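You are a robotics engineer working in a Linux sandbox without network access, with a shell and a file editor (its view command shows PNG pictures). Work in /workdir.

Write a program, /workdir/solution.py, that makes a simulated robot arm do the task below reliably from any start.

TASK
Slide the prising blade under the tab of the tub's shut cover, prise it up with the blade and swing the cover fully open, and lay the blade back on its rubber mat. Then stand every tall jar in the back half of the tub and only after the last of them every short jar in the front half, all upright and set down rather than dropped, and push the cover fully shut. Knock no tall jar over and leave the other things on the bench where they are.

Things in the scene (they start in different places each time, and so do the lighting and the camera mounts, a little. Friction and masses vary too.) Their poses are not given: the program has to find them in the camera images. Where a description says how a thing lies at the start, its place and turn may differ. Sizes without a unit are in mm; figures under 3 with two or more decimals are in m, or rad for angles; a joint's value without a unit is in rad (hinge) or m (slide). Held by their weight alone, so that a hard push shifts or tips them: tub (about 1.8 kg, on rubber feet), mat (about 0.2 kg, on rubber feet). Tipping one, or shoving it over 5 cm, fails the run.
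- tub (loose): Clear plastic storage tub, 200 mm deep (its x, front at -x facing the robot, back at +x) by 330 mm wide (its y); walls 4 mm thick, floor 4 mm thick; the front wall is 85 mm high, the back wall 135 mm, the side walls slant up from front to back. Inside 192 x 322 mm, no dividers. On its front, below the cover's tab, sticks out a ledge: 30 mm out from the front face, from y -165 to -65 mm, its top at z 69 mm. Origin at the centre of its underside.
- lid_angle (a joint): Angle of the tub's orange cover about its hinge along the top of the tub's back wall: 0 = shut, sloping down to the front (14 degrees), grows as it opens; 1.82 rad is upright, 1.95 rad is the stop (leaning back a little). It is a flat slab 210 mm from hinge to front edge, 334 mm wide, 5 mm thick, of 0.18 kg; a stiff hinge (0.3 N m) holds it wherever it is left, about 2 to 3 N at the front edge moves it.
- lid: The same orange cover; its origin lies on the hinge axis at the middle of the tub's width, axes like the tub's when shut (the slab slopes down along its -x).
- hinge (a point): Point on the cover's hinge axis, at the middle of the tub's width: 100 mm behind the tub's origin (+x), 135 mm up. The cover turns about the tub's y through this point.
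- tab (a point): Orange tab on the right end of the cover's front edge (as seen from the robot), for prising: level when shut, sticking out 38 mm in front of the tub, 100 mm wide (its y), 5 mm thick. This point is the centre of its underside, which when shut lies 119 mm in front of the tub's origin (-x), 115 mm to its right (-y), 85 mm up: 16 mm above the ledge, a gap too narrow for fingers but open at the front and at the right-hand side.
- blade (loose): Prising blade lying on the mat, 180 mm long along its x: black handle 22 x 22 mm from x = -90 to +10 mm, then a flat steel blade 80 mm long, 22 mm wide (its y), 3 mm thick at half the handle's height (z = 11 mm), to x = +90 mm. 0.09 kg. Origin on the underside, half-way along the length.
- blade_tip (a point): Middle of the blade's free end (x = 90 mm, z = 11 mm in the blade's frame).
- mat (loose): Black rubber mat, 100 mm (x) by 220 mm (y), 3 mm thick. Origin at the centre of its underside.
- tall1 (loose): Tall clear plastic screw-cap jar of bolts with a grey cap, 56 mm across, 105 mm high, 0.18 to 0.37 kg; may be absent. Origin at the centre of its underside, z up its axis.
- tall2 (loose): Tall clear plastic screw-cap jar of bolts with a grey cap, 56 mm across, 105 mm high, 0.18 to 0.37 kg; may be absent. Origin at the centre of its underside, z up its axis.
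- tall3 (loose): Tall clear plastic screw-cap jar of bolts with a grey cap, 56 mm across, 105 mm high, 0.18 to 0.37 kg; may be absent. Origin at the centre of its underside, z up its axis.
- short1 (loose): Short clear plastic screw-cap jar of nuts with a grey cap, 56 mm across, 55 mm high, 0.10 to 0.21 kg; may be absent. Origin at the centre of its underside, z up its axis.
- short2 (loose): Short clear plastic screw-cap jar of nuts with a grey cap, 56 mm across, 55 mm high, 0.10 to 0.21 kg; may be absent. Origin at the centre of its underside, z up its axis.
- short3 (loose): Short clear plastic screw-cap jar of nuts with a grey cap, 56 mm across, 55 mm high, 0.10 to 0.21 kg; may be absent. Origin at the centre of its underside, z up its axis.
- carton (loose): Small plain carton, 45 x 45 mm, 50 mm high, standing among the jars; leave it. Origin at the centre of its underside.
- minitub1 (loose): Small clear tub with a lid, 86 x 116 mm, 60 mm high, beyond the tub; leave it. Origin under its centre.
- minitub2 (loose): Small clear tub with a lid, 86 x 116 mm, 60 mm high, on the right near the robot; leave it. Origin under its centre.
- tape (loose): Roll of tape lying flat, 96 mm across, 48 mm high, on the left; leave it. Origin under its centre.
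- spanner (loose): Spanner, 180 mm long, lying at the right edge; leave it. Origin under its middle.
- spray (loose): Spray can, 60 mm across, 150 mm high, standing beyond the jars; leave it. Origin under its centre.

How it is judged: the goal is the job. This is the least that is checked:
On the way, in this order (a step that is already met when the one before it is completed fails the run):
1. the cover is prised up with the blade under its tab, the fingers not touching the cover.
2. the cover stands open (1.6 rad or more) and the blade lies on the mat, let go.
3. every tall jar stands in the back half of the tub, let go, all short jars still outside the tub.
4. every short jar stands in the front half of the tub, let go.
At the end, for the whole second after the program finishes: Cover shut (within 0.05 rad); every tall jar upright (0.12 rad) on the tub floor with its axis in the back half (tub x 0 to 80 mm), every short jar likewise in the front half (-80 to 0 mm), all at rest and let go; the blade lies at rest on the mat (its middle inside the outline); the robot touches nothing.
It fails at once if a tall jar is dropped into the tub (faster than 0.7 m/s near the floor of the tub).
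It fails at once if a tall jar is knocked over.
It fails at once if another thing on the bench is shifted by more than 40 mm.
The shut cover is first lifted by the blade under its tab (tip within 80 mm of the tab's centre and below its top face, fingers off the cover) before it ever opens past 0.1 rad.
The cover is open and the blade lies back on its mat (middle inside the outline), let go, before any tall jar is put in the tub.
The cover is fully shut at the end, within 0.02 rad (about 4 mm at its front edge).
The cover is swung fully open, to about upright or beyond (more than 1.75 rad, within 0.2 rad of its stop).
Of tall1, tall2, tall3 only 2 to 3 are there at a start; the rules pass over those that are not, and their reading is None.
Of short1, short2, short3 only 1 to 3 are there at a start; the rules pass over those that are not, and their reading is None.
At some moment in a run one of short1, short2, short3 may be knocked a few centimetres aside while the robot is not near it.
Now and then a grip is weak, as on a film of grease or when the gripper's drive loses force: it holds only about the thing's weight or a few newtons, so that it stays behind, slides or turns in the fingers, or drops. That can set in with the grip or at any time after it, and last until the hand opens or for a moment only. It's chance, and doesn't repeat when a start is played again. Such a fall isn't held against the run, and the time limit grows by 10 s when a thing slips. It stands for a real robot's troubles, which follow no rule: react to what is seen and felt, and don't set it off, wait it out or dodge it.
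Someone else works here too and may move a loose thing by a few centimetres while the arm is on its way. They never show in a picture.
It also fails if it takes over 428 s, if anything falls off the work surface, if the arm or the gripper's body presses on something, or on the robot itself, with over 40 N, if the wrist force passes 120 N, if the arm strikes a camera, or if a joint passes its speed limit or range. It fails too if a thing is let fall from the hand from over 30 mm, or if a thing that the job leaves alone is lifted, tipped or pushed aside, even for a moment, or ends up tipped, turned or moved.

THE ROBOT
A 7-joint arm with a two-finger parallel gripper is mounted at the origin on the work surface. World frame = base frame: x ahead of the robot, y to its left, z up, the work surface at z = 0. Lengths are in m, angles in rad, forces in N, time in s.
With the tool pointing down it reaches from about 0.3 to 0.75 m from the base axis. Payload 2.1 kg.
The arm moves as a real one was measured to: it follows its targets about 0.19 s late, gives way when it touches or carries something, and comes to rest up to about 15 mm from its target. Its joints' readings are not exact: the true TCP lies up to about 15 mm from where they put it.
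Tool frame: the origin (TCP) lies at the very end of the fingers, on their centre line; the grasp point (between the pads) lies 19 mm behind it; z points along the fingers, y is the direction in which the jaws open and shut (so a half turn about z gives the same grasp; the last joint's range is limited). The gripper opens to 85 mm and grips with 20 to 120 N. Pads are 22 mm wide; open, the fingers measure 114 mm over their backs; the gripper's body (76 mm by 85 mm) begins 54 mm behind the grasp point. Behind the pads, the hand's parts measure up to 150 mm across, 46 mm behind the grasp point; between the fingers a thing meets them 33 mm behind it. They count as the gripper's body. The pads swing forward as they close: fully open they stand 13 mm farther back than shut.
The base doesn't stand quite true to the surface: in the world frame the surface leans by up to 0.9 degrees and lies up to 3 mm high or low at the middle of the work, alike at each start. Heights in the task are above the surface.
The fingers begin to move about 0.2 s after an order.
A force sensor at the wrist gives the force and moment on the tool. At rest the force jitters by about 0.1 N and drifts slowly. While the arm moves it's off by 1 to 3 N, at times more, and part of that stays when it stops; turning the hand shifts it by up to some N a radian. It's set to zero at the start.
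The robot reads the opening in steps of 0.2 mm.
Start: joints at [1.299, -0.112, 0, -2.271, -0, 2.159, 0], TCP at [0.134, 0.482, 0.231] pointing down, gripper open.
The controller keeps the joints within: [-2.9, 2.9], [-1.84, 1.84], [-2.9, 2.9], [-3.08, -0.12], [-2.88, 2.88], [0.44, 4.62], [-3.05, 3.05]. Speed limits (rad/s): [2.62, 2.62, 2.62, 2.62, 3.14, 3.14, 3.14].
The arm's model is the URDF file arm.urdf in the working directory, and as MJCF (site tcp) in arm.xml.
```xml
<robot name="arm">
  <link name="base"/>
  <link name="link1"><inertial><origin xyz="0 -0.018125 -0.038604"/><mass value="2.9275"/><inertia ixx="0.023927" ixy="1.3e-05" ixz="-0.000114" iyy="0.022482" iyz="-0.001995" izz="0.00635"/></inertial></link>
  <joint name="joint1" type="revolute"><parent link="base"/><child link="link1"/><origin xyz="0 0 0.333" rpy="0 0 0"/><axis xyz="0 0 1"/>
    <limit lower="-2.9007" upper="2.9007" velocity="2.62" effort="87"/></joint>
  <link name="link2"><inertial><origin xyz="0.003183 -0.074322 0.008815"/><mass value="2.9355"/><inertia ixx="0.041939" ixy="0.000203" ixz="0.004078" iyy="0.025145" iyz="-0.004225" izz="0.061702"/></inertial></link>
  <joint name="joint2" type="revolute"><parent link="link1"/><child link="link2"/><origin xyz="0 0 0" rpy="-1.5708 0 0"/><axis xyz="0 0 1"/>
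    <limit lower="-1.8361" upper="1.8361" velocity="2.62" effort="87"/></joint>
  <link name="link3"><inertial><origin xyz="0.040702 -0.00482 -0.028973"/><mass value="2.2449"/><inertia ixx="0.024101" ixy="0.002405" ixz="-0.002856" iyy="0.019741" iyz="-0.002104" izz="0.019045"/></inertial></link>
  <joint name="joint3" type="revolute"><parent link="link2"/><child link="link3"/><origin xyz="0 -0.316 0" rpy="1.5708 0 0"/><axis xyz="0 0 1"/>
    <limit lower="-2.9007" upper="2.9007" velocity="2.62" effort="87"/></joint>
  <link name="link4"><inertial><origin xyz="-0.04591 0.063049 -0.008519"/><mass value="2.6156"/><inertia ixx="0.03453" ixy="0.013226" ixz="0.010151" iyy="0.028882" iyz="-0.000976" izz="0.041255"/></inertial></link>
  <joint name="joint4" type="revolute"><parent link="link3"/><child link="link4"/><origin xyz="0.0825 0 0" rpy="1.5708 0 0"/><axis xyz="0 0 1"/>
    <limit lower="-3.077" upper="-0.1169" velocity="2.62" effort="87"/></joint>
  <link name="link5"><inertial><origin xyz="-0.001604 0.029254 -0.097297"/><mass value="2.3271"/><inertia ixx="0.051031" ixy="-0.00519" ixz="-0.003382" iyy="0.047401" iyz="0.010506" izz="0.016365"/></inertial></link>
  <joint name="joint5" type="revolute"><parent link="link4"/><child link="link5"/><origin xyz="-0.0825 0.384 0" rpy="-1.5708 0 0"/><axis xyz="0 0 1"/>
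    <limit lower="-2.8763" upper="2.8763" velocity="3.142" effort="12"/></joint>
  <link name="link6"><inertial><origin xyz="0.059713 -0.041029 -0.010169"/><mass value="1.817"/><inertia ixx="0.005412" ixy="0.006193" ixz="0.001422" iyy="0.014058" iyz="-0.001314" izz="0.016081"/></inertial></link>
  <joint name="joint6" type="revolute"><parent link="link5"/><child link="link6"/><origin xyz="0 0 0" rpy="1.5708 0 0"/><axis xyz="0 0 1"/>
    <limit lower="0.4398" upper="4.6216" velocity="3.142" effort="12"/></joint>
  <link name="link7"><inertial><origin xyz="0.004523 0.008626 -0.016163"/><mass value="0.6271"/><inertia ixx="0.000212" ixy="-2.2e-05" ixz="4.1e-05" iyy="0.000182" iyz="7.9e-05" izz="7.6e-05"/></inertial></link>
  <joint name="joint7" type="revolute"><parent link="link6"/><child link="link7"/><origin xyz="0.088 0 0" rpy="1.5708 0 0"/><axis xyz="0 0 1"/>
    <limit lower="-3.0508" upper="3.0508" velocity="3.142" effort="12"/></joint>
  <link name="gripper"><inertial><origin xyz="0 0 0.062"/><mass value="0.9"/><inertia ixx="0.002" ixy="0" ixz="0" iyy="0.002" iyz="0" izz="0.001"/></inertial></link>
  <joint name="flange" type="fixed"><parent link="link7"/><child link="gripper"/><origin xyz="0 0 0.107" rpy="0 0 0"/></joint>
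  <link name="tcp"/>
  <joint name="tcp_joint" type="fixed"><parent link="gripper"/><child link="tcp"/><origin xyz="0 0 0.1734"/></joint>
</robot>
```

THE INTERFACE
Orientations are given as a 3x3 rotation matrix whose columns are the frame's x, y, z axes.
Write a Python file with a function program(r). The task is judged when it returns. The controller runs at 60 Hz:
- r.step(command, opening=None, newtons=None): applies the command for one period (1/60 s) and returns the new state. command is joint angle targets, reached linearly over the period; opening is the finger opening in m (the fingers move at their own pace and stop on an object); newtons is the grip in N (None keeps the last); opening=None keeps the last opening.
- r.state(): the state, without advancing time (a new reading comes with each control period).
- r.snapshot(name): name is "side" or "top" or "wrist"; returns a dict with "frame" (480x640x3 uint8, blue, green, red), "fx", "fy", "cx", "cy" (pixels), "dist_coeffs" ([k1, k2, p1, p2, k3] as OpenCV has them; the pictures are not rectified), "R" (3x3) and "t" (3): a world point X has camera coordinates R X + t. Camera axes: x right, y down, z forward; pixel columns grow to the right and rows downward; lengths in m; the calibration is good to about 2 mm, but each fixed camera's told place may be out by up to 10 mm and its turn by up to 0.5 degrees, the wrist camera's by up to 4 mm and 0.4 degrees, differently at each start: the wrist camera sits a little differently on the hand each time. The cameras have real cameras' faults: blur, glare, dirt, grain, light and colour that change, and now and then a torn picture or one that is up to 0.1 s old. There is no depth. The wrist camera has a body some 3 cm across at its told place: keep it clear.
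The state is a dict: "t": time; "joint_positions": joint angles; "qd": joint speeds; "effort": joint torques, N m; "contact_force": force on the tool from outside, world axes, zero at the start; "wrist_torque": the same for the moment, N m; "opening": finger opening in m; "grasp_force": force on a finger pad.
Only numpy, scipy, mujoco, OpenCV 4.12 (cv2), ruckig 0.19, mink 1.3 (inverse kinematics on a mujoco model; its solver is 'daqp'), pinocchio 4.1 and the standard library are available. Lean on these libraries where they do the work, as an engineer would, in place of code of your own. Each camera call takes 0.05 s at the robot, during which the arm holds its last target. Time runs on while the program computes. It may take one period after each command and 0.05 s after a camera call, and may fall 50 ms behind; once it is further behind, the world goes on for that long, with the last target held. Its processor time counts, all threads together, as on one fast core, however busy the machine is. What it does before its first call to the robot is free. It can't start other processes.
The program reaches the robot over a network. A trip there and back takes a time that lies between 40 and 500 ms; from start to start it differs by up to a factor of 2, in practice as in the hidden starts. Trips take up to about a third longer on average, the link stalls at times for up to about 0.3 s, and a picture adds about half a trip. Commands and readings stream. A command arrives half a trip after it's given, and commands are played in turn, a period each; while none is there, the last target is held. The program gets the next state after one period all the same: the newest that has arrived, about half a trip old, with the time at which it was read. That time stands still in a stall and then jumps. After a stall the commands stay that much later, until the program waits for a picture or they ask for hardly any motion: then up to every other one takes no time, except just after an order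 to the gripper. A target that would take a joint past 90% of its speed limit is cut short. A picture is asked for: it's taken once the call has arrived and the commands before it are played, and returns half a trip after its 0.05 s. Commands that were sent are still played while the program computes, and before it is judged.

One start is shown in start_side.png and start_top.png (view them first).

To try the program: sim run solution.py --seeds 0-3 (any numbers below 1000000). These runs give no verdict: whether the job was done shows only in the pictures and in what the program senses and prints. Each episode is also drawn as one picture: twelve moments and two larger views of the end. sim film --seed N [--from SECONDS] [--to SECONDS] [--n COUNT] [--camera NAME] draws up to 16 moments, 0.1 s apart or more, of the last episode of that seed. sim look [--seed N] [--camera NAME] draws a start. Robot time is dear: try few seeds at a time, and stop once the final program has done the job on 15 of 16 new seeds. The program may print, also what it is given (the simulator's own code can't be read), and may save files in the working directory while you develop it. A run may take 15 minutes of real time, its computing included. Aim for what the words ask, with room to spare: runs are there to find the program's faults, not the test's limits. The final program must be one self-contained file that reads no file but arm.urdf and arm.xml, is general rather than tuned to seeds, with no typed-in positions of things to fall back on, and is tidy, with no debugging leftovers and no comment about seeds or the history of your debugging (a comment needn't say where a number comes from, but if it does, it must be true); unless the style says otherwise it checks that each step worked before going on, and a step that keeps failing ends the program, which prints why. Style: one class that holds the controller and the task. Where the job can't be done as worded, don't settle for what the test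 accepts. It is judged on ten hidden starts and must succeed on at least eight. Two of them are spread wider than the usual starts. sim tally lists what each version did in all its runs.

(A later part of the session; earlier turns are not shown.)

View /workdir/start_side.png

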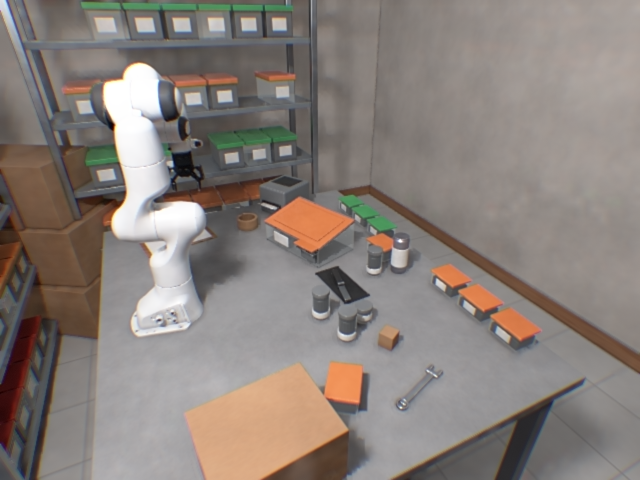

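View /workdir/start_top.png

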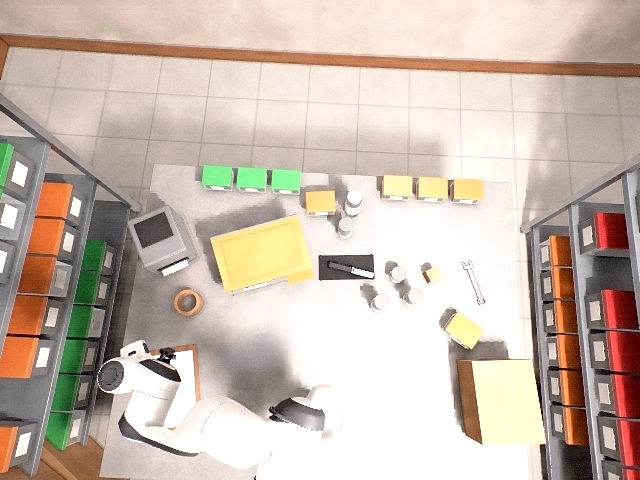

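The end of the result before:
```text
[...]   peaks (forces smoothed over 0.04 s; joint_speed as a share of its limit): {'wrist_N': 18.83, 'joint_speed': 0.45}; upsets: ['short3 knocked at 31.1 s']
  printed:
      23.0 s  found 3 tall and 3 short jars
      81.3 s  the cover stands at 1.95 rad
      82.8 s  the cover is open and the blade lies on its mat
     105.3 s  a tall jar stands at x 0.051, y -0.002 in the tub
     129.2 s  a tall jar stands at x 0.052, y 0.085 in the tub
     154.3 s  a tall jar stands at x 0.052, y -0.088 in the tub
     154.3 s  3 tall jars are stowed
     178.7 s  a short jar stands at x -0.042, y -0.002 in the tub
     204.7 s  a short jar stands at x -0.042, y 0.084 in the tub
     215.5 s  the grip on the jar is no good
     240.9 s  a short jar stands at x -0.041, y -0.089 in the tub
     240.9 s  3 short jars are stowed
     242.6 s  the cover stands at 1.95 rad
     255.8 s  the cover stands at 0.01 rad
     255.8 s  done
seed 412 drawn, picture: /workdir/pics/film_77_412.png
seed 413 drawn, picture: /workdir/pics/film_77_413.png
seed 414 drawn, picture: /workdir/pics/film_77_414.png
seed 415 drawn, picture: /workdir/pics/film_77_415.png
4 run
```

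```bash
cd /workdir && cat > dev/ver.py <<'E'
import subprocess,cv2,numpy as np
pre={400:230.3,401:256.9,402:226.3,403:222.9,404:218.1,405:246.4,406:249.5,407:228.8,408:229.5,409:215.9,410:251.8,411:250.2,412:251.4,413:238.1,414:230.1,415:242.3}
def film(s,a,b,cam):
    o=subprocess.run(f'sim film --seed {s} --from {a} --to {b} --n 2 --camera {cam}',shell=True,capture_output=True,text=True).stdout
    im=cv2.imread(o.split('picture: ')[1].strip()); return im[:,:600],im[:,600:]
W,D=[],[]
for s,t in pre.items():
    a,_=film(s,t,t+.2,'wrist'); a=a.copy(); cv2.putText(a,str(s),(5,60),0,1,(0,255,0),2); W.append(a[:330])
    a,b=film(s,0,t+15,'top'); ga,gb=[cv2.cvtColor(x,cv2.COLOR_BGR2GRAY) for x in (a,b)]
    d=cv2.resize(np.dstack([gb,gb,ga])[110:350,130:490],None,fx=1.7,fy=1.7); cv2.putText(d,str(s),(5,30),0,1,(0,255,0),2); D.append(d)
for n,L in (('w',W),('d',D)): cv2.imwrite(f'pics/{n}.png',np.vstack([np.hstack(L[i:i+4]) for i in range(0,16,4)]))
E
python dev/ver.py; sim tally; md5sum solution.py
```

View /workdir/pics/w.png

View /workdir/pics/d.png

```text
versions 1-8: 21 runs
version 9, dev/run.py: 4 runs, on seeds 111,114,127,140; peak wrist force 22 N, highest fall 0 mm, largest shift of a thing to be left alone 8 mm
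version 10, dev/run.py: 4 runs, on seeds 200-203; peak wrist force 18 N, highest fall 148 mm, largest shift of a thing to be left alone 0 mm
version 11, dev/run.py: 4 runs, on seeds 204-207; peak wrist force 8 N, highest fall 0 mm, largest shift of a thing to be left alone 1 mm
version 12, dev/run.py: 2 runs, on seeds 206-207; peak wrist force 8 N, highest fall 0 mm, largest shift of a thing to be left alone 1 mm
version 13, dev/run.py: 4 runs, on seeds 208-211; peak wrist force 8 N, highest fall 73 mm, largest shift of a thing to be left alone 0 mm
version 14, dev/run.py: 3 runs, on seeds 208-210; peak wrist force 10 N, highest fall 197 mm, largest shift of a thing to be left alone 0 mm
version 15, solution.py: 12 runs, on seeds 300-311; peak wrist force 27 N, highest fall 0 mm, largest shift of a thing to be left alone 7 mm
version 16, dev/run.py: 1 runs, on seeds 303; peak wrist force 8 N, highest fall 0 mm, largest shift of a thing to be left alone 0 mm
version 17, dev/run.py: 2 runs, on seeds 308-309; peak wrist force 9 N, highest fall 0 mm, largest shift of a thing to be left alone 7 mm
version 18, dev/run.py: 2 runs, on seeds 308-309; peak wrist force 13 N, highest fall 0 mm, largest shift of a thing to be left alone 7 mm
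version 19, dev/run.py: 2 runs, on seeds 308-309; peak wrist force 13 N, highest fall 0 mm, largest shift of a thing to be left alone 7 mm
version 20, solution.py as it stands: 16 runs, on seeds 400-415; peak wrist force 23 N, highest fall 0 mm, largest shift of a thing to be left alone 219 mm
b1f756fa12bfa18ea7fbe21b96f04454  solution.py
```

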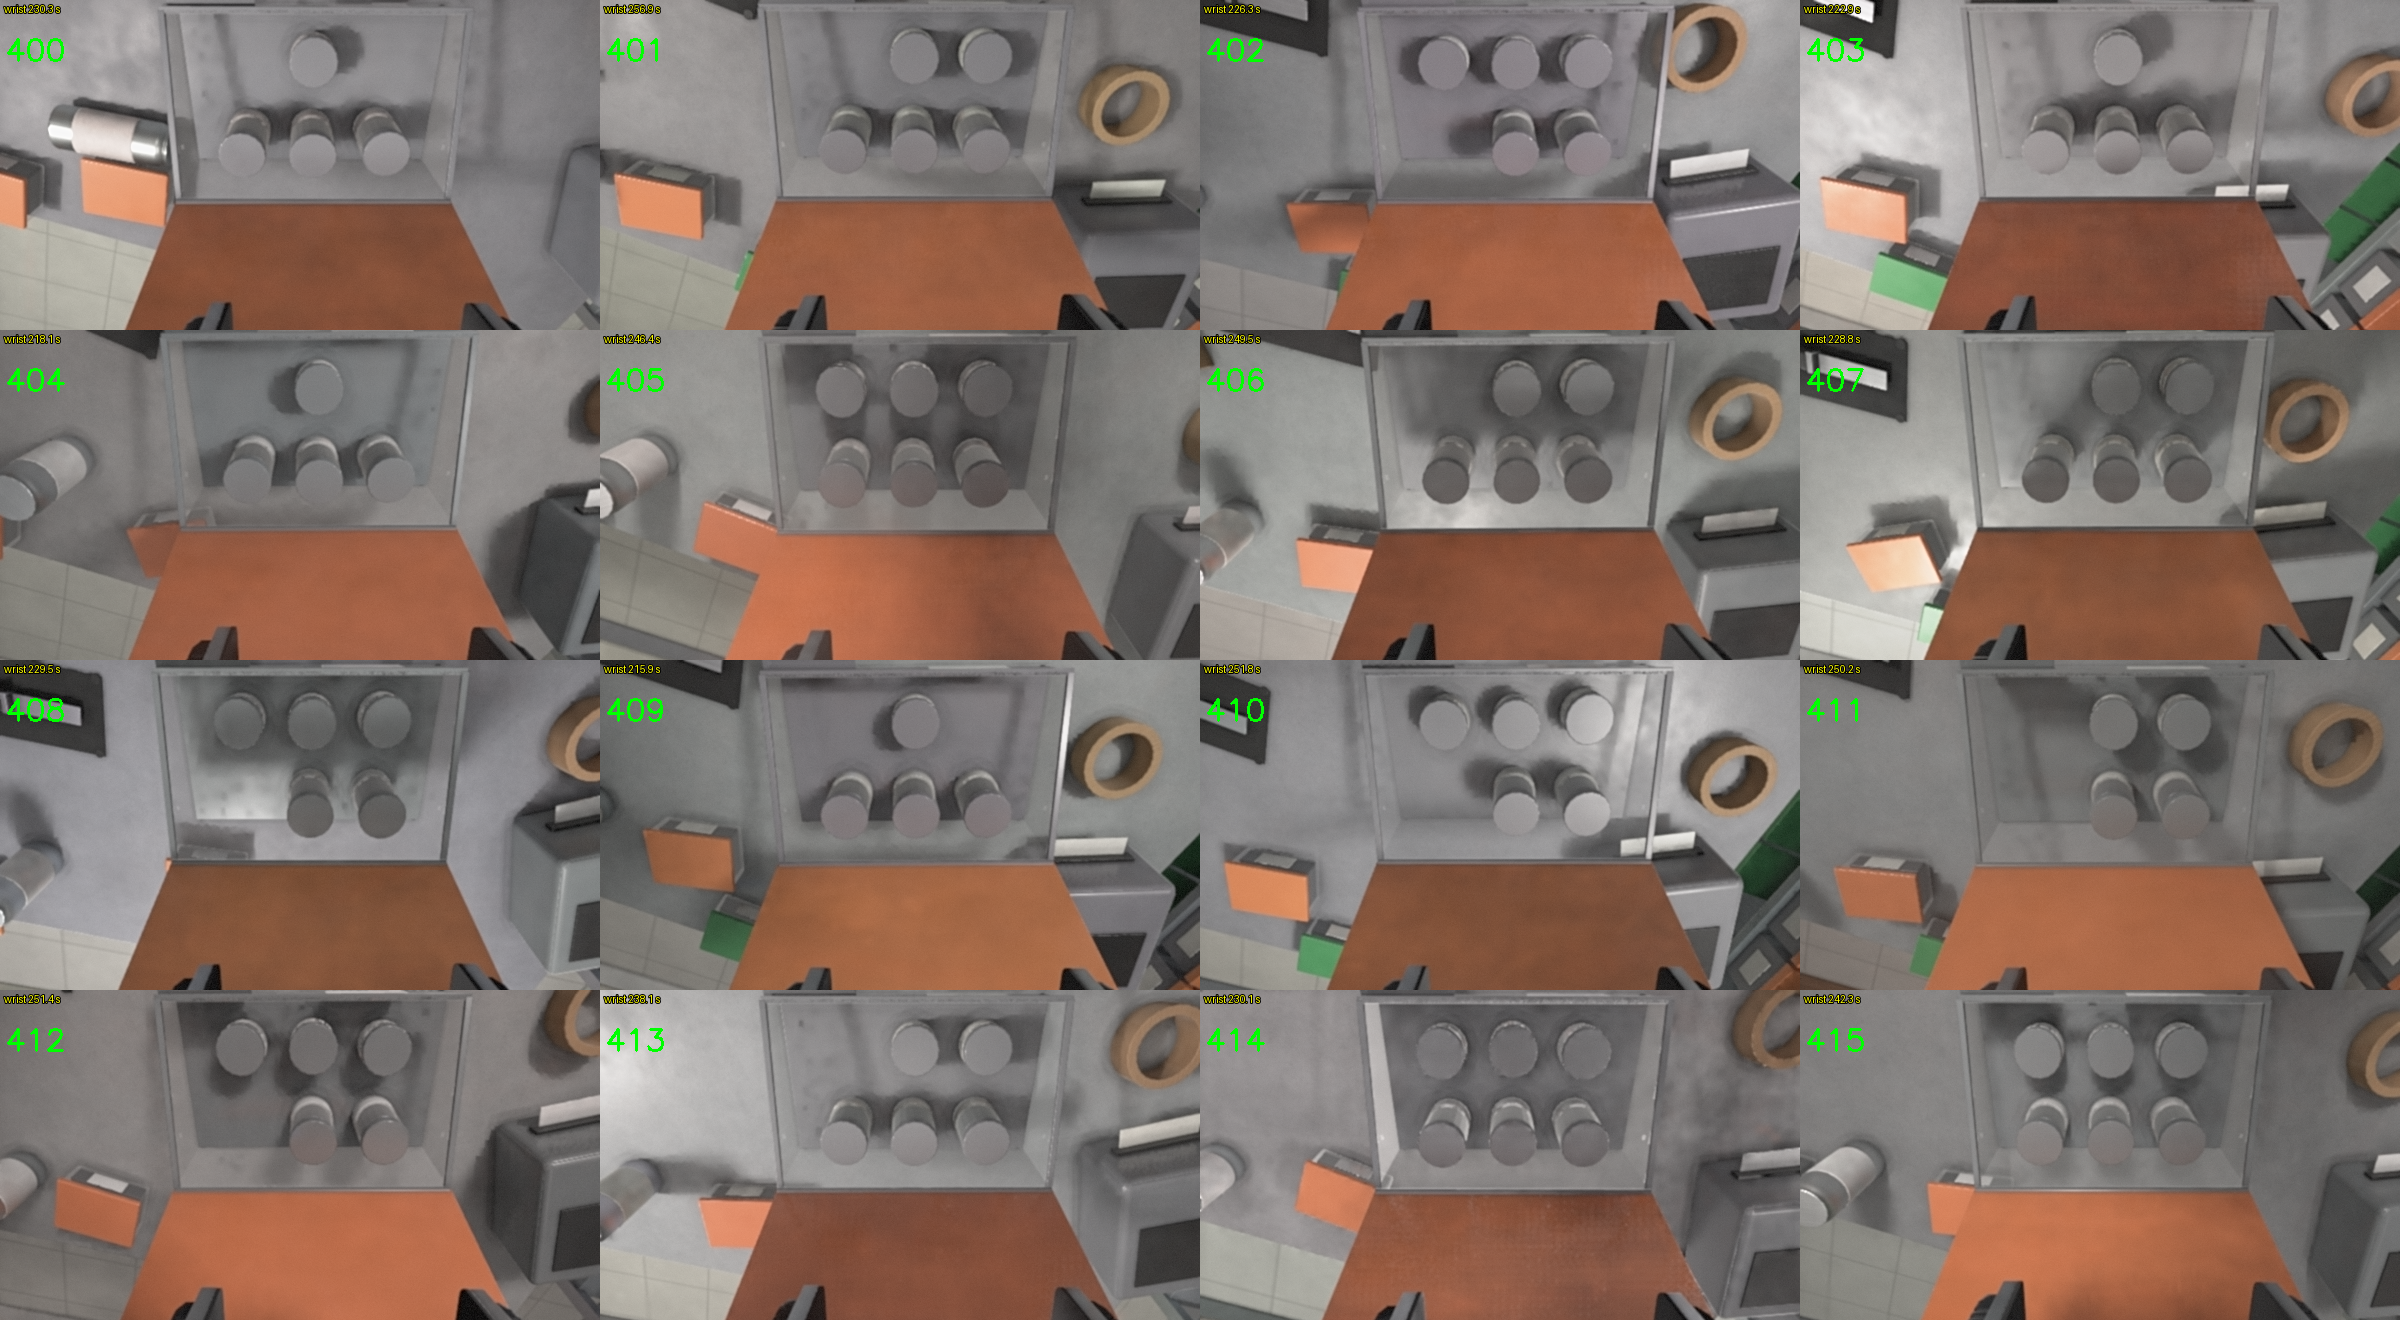

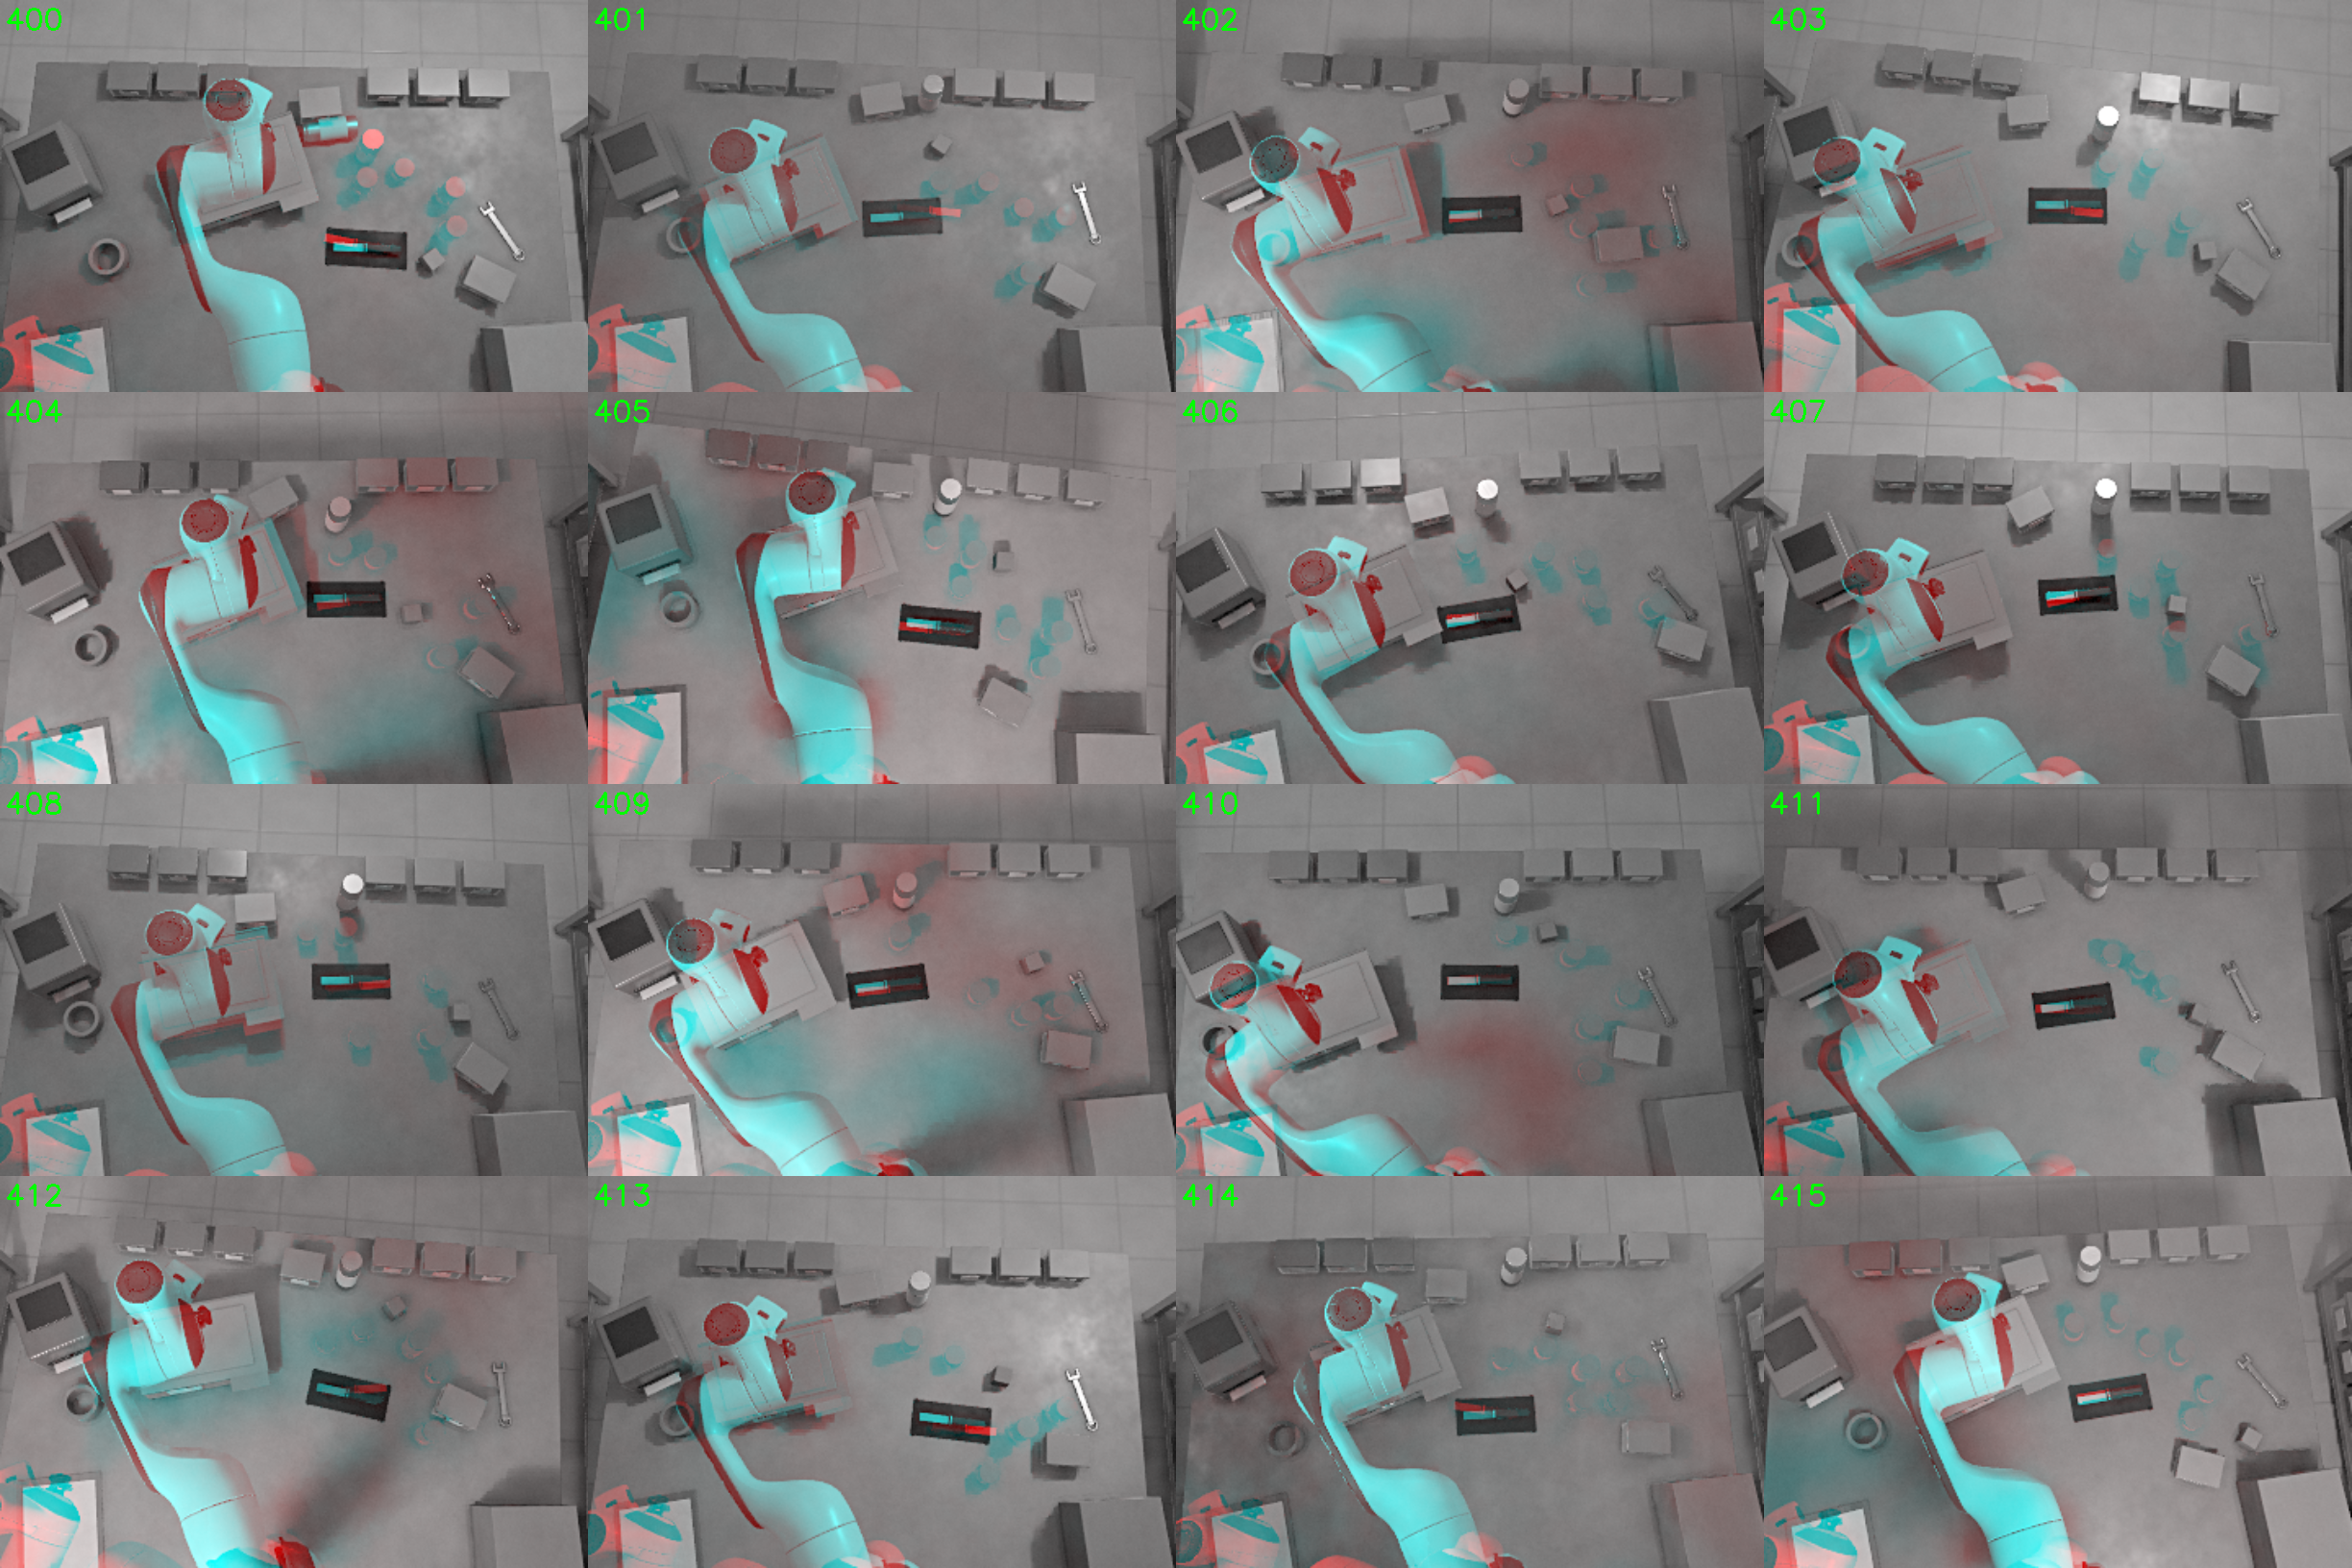

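```bash
cd /workdir && sim film --seed 400 --from 20 --to 230 --n 16 --camera side
```

```text
picture: /workdir/pics/part_39_400.png
```

View /workdir/pics/part_39_400.png

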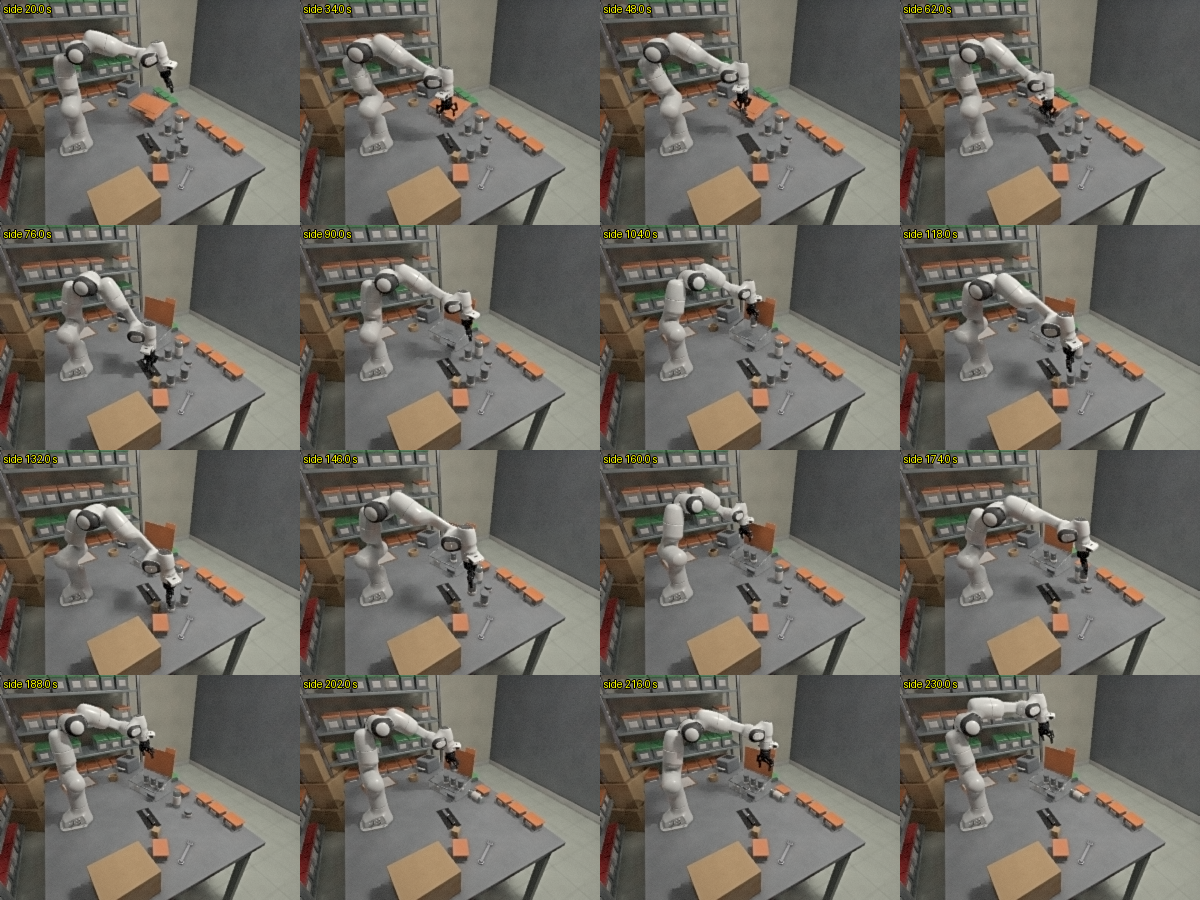

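```bash
cd /workdir && python - <<'E'
s=open('solution.py').read()
def rep(a,b,n=1):
    global s
    assert s.count(a)==n,(a,s.count(a))
    s=s.replace(a,b)
rep("HOVER = 0.185\nCARRY_HEIGHT = 0.140\n","HOVER = CARRY_HEIGHT = CAN_HEIGHT + 0.035  # of the fingertips, and of a held jar's underside\n")
rep('''        way_in = [(self.over_tub((-0.04, -0.26, grasp[2] + CARRY_HEIGHT), grasp[4]), FAST),
                  (self.over_tub((-0.04, -0.1, 0.22), 0.2), FAST)]
''','''        z = grasp[2] + CARRY_HEIGHT
        way_in = [(self.over_tub((-0.04, -0.26, z), grasp[4]), FAST),
                  (self.over_tub((-0.04, -0.1, max(z, 0.22)), 0.2), FAST)]
''')
rep("self.reachable(at_height(pose, 0.22))","self.reachable(raised(pose, CARRY_HEIGHT + 0.01))")
open('solution.py','w').write(s)
E
cat > dev/ver2.py <<'E'
import subprocess,cv2,numpy as np
def film(s,a,b,cam):
    o=subprocess.run(f'sim film --seed {s} --from {a} --to {b} --n 2 --camera {cam}',shell=True,capture_output=True,text=True).stdout
    im=cv2.imread(o.split('picture: ')[1].strip()); return im[:,:600],im[:,600:]
D=[]
for s,a,b in ((114,52,60),(114,60,246),(308,0,31),(308,31,98)):
    x,y=film(s,a,b,'top'); ga,gb=[cv2.cvtColor(i,cv2.COLOR_BGR2GRAY) for i in (x,y)]
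    d=cv2.resize(np.dstack([gb,gb,ga])[130:300,280:480],None,fx=4,fy=4,interpolation=cv2.INTER_CUBIC); cv2.putText(d,f'{s} {a}-{b}',(5,30),0,1,(0,255,0),2); D.append(d)
cv2.imwrite('pics/m.png',np.vstack([np.hstack(D[:2]),np.hstack(D[2:])]))
E
python dev/ver2.py
```

View /workdir/pics/m.png

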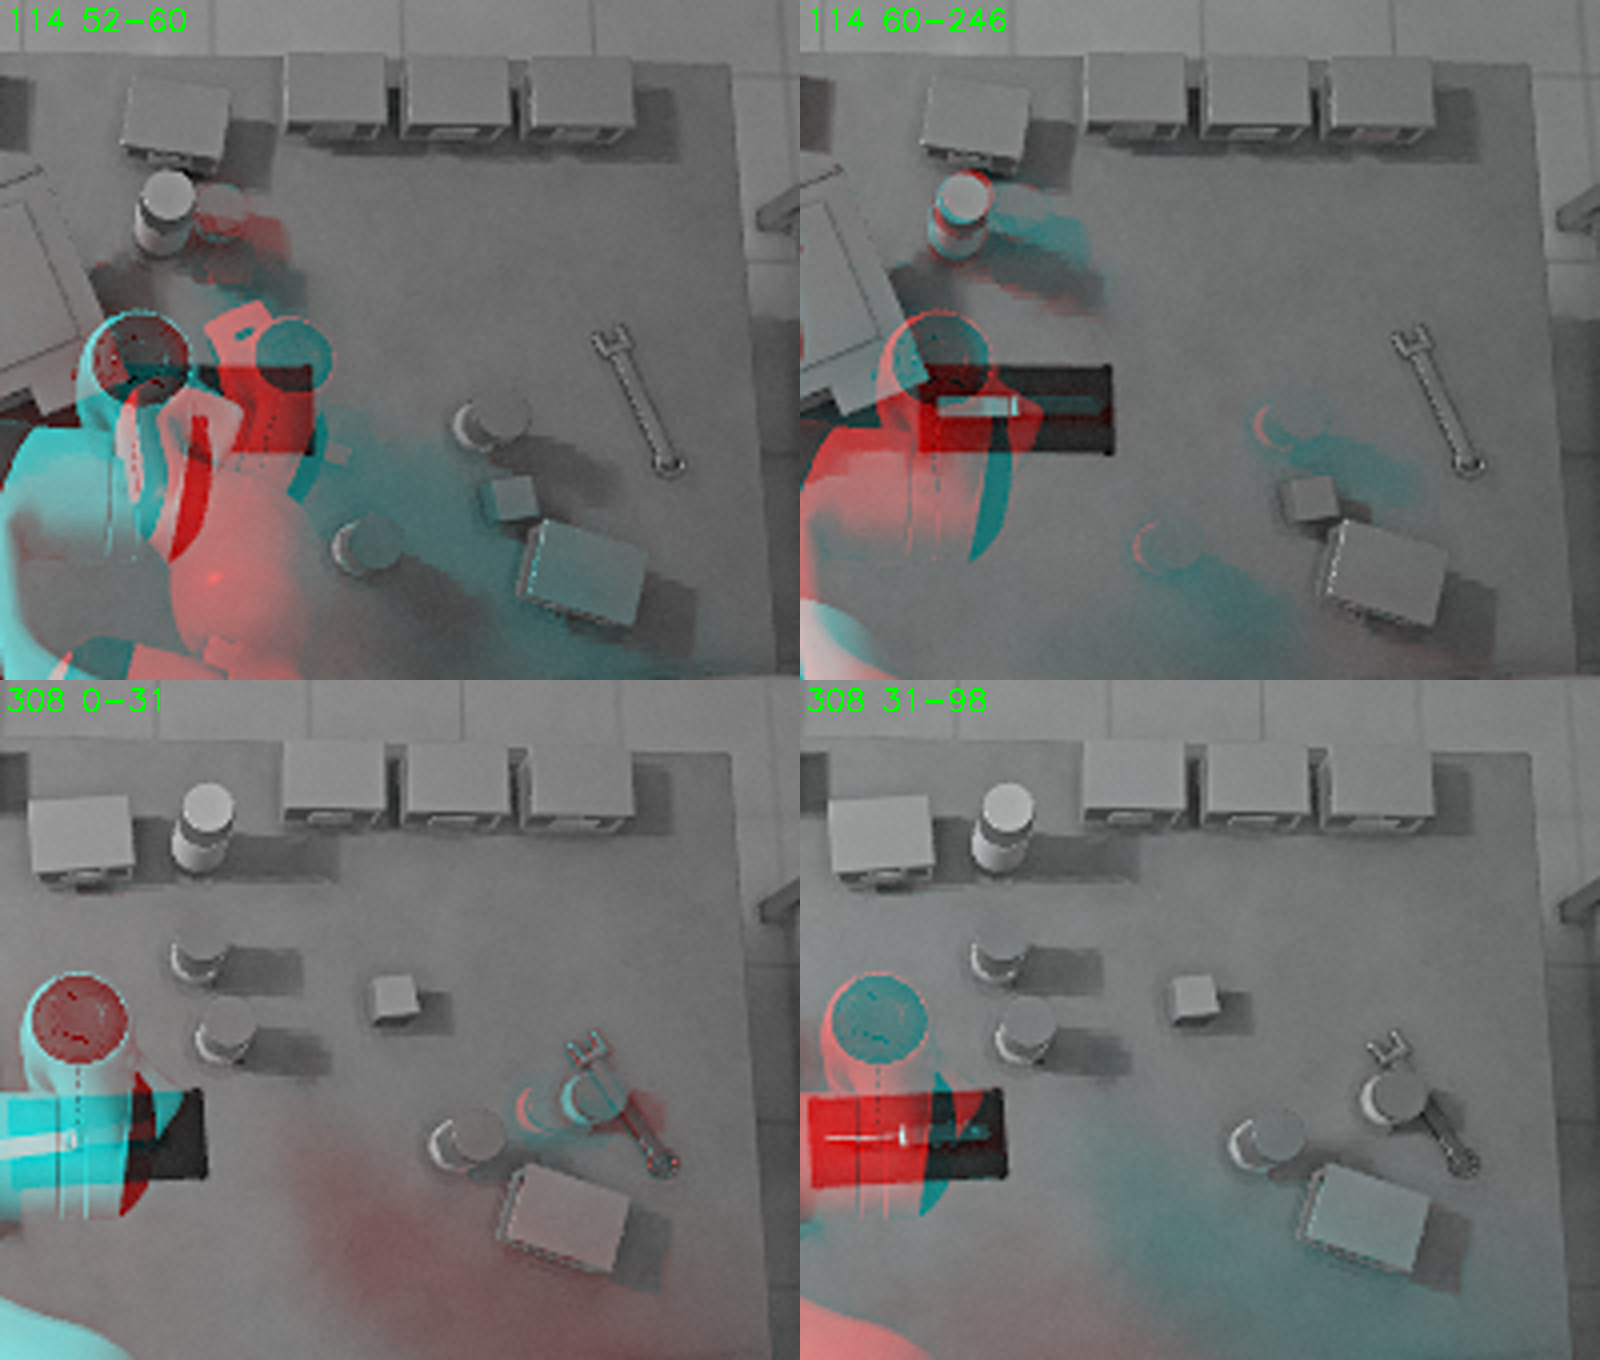

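```bash
cd /workdir && sim film --seed 114 --from 171 --to 208 --n 16 --camera side; python - <<'E'
import pickle,numpy as np
np.set_printoptions(precision=2,suppress=True)
L,P=pickle.load(open('data/r15.pkl','rb'))
for r in L[(L[:,0]>171)&(L[:,0]<208)][::20]: print(round(r[0],1),r[15:18],round(r[21],3))
E
```

```bash
cd /workdir && python dev/pics.py 15 168 202
```

View /workdir/pics/m.png

```text
picture: /workdir/pics/part_44_114.png
171.0 [-0.28 -0.91  0.04] 0.064
171.7 [-0.31 -0.74 -0.11] 0.064
172.0 [-0.41 -0.63 -0.  ] 0.064
172.4 [-0.46 -0.59  0.28] 0.064
172.7 [-0.41 -0.54  0.39] 0.064
173.0 [-0.61 -0.74 -0.47] 0.064
173.4 [-0.57 -0.46 -0.18] 0.064
173.7 [-0.47 -0.87 -0.28] 0.064
174.0 [-0.4  -0.83 -0.1 ] 0.064
174.8 [-0.32 -0.86 -0.02] 0.064
175.1 [-0.38 -0.55  0.07] 0.064
175.4 [-0.46 -0.54  0.54] 0.064
175.8 [ 0.09 -0.69 -0.08] 0.064
176.1 [-0.44 -0.6   0.16] 0.064
176.4 [-0.54 -0.78 -0.12] 0.064
176.8 [-0.38 -0.75  0.02] 0.064
177.1 [-0.14 -0.63 -0.01] 0.064
177.4 [-0.58 -0.52 -0.53] 0.054
177.8 [-0.7  -0.63  0.13] 0.056
178.1 [-0.47 -0.64 -0.99] 0.056
178.4 [-0.25 -0.53 -1.03] 0.056
178.8 [-0.35 -0.83 -0.77] 0.056
179.1 [-0.4  -0.67 -0.71] 0.056
179.4 [-0.16 -0.85  0.47] 0.056
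179.8 [-0.34 -0.62 -0.03] 0.064
180.1 [-0.25 -0.78 -0.03] 0.064
180.4 [-0.27 -0.11 -0.79] 0.064
180.8 [-0.73 -1.23 -0.3 ] 0.064
181.1 [ 0.12 -0.79 -0.24] 0.064
181.6 [-0.42 -0.49  0.07] 0.064
182.0 [-0.57 -0.59 -0.33] 0.064
182.3 [-0.3  -0.55  0.74] 0.069
183.0 [-0.31 -0.42 -0.08] 0.069
183.4 [-0.35 -0.68 -0.01] 0.069
183.7 [-0.06 -1.11  0.31] 0.069
184.0 [-0.62 -0.7   0.04] 0.069
184.4 [-0.88 -0.72  0.18] 0.069
184.7 [-0.18 -0.76 -0.02] 0.069
185.0 [-0.16 -1.07 -0.3 ] 0.069
185.4 [-0.34 -0.57 -0.04] 0.069
185.7 [-0.35 -0.43 -0.06] 0.069
186.4 [-0.33 -0.33 -0.02] 0.069
186.8 [-0.73 -0.26  0.18] 0.069
187.1 [-0.81 -0.86 -0.1 ] 0.069
187.4 [ 0.08 -1.02  0.19] 0.069
187.8 [-0.35 -0.81 -0.52] 0.069
188.1 [-0.37 -0.61 -0.3 ] 0.069
188.4 [-0.26 -0.48 -0.01] 0.069
188.8 [-0.21 -0.65  0.03] 0.057
189.1 [-0.31 -0.91  0.66] 0.054
189.4 [-0.35 -0.82  0.62] 0.054
189.8 [-0.25 -0.81 -1.76] 0.054
190.1 [-0.53 -0.78 -0.94] 0.054
190.4 [-0.38 -0.55 -1.45] 0.054
190.8 [-0.35 -0.63 -1.33] 0.054
191.1 [-0.24 -0.45 -1.05] 0.054
191.4 [-0.21 -0.83 -1.25] 0.054
191.8 [-0.29 -0.83 -1.22] 0.054
192.1 [-0.7  -0.69 -1.26] 0.054
192.4 [-0.52 -0.82 -1.46] 0.054
192.8 [-0.21 -0.34 -1.41] 0.054
193.1 [-0.58 -0.48 -1.13] 0.054
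193.4 [-0.36 -0.64 -0.57] 0.054
193.8 [-1.45 -0.61  3.3 ] 0.054
194.1 [-1.88 -1.09  4.34] 0.054
194.4 [-0.83 -0.49 -0.11] 0.058
194.8 [-0.4  -0.44  0.23] 0.066
195.1 [-0.61 -0.48 -0.25] 0.066
195.4 [-0.28 -0.55 -0.58] 0.066
195.8 [-0.66 -0.86 -0.22] 0.066
196.1 [-0.63 -0.29 -0.87] 0.066
196.4 [-0.51 -0.18  0.46] 0.066
196.8 [-0.42 -0.58 -0.2 ] 0.066
197.1 [-0.31 -1.1  -0.88] 0.076
197.4 [ 0.16 -0.79  0.85] 0.084
197.8 [-0.16  0.6  -1.04] 0.084
198.4 [-0.02 -0.67 -0.02] 0.084
198.8 [-0.04 -0.6  -0.06] 0.084
199.2 [ 0.14 -0.26  0.46] 0.084
199.5 [-0.29 -0.36 -0.18] 0.084
199.8 [-0.54 -0.52 -0.58] 0.084
200.2 [-0.3  -0.59 -0.27] 0.084
200.9 [-0.34 -0.86 -0.28] 0.084
201.2 [-0.29 -0.68 -0.31] 0.084
201.6 [ 0.24 -0.44  0.26] 0.084
201.9 [-0.56 -0.27 -0.07] 0.084
202.2 [-0.46 -0.61 -0.11] 0.084
202.5 [-0.19 -0.58 -0.29] 0.084
202.9 [-0.2  -0.23 -0.33] 0.084
203.2 [-0.08 -0.34 -0.05] 0.084
203.6 [-0.85 -0.03 -0.01] 0.054
203.9 [-0.13 -0.66  0.38] 0.054
204.2 [-0.5  -0.42 -0.01] 0.054
204.6 [-0.39 -0.62 -0.93] 0.054
204.9 [-0.   -0.5  -1.69] 0.054
205.2 [-0.04 -0.34 -1.5 ] 0.054
205.6 [-0.37 -0.45 -1.56] 0.054
205.9 [-1.01 -1.13 -2.66] 0.054
206.2 [-1.42 -1.11 -0.77] 0.054
206.6 [-0.54 -2.2  -0.02] 0.054
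206.9 [-0.95 -1.5  -2.67] 0.054
207.2 [-0.69 -1.2  -1.49] 0.054
207.5 [-2.62 -1.15 -0.68] 0.054
207.9 [-1.53 -2.57 -0.54] 0.054
```

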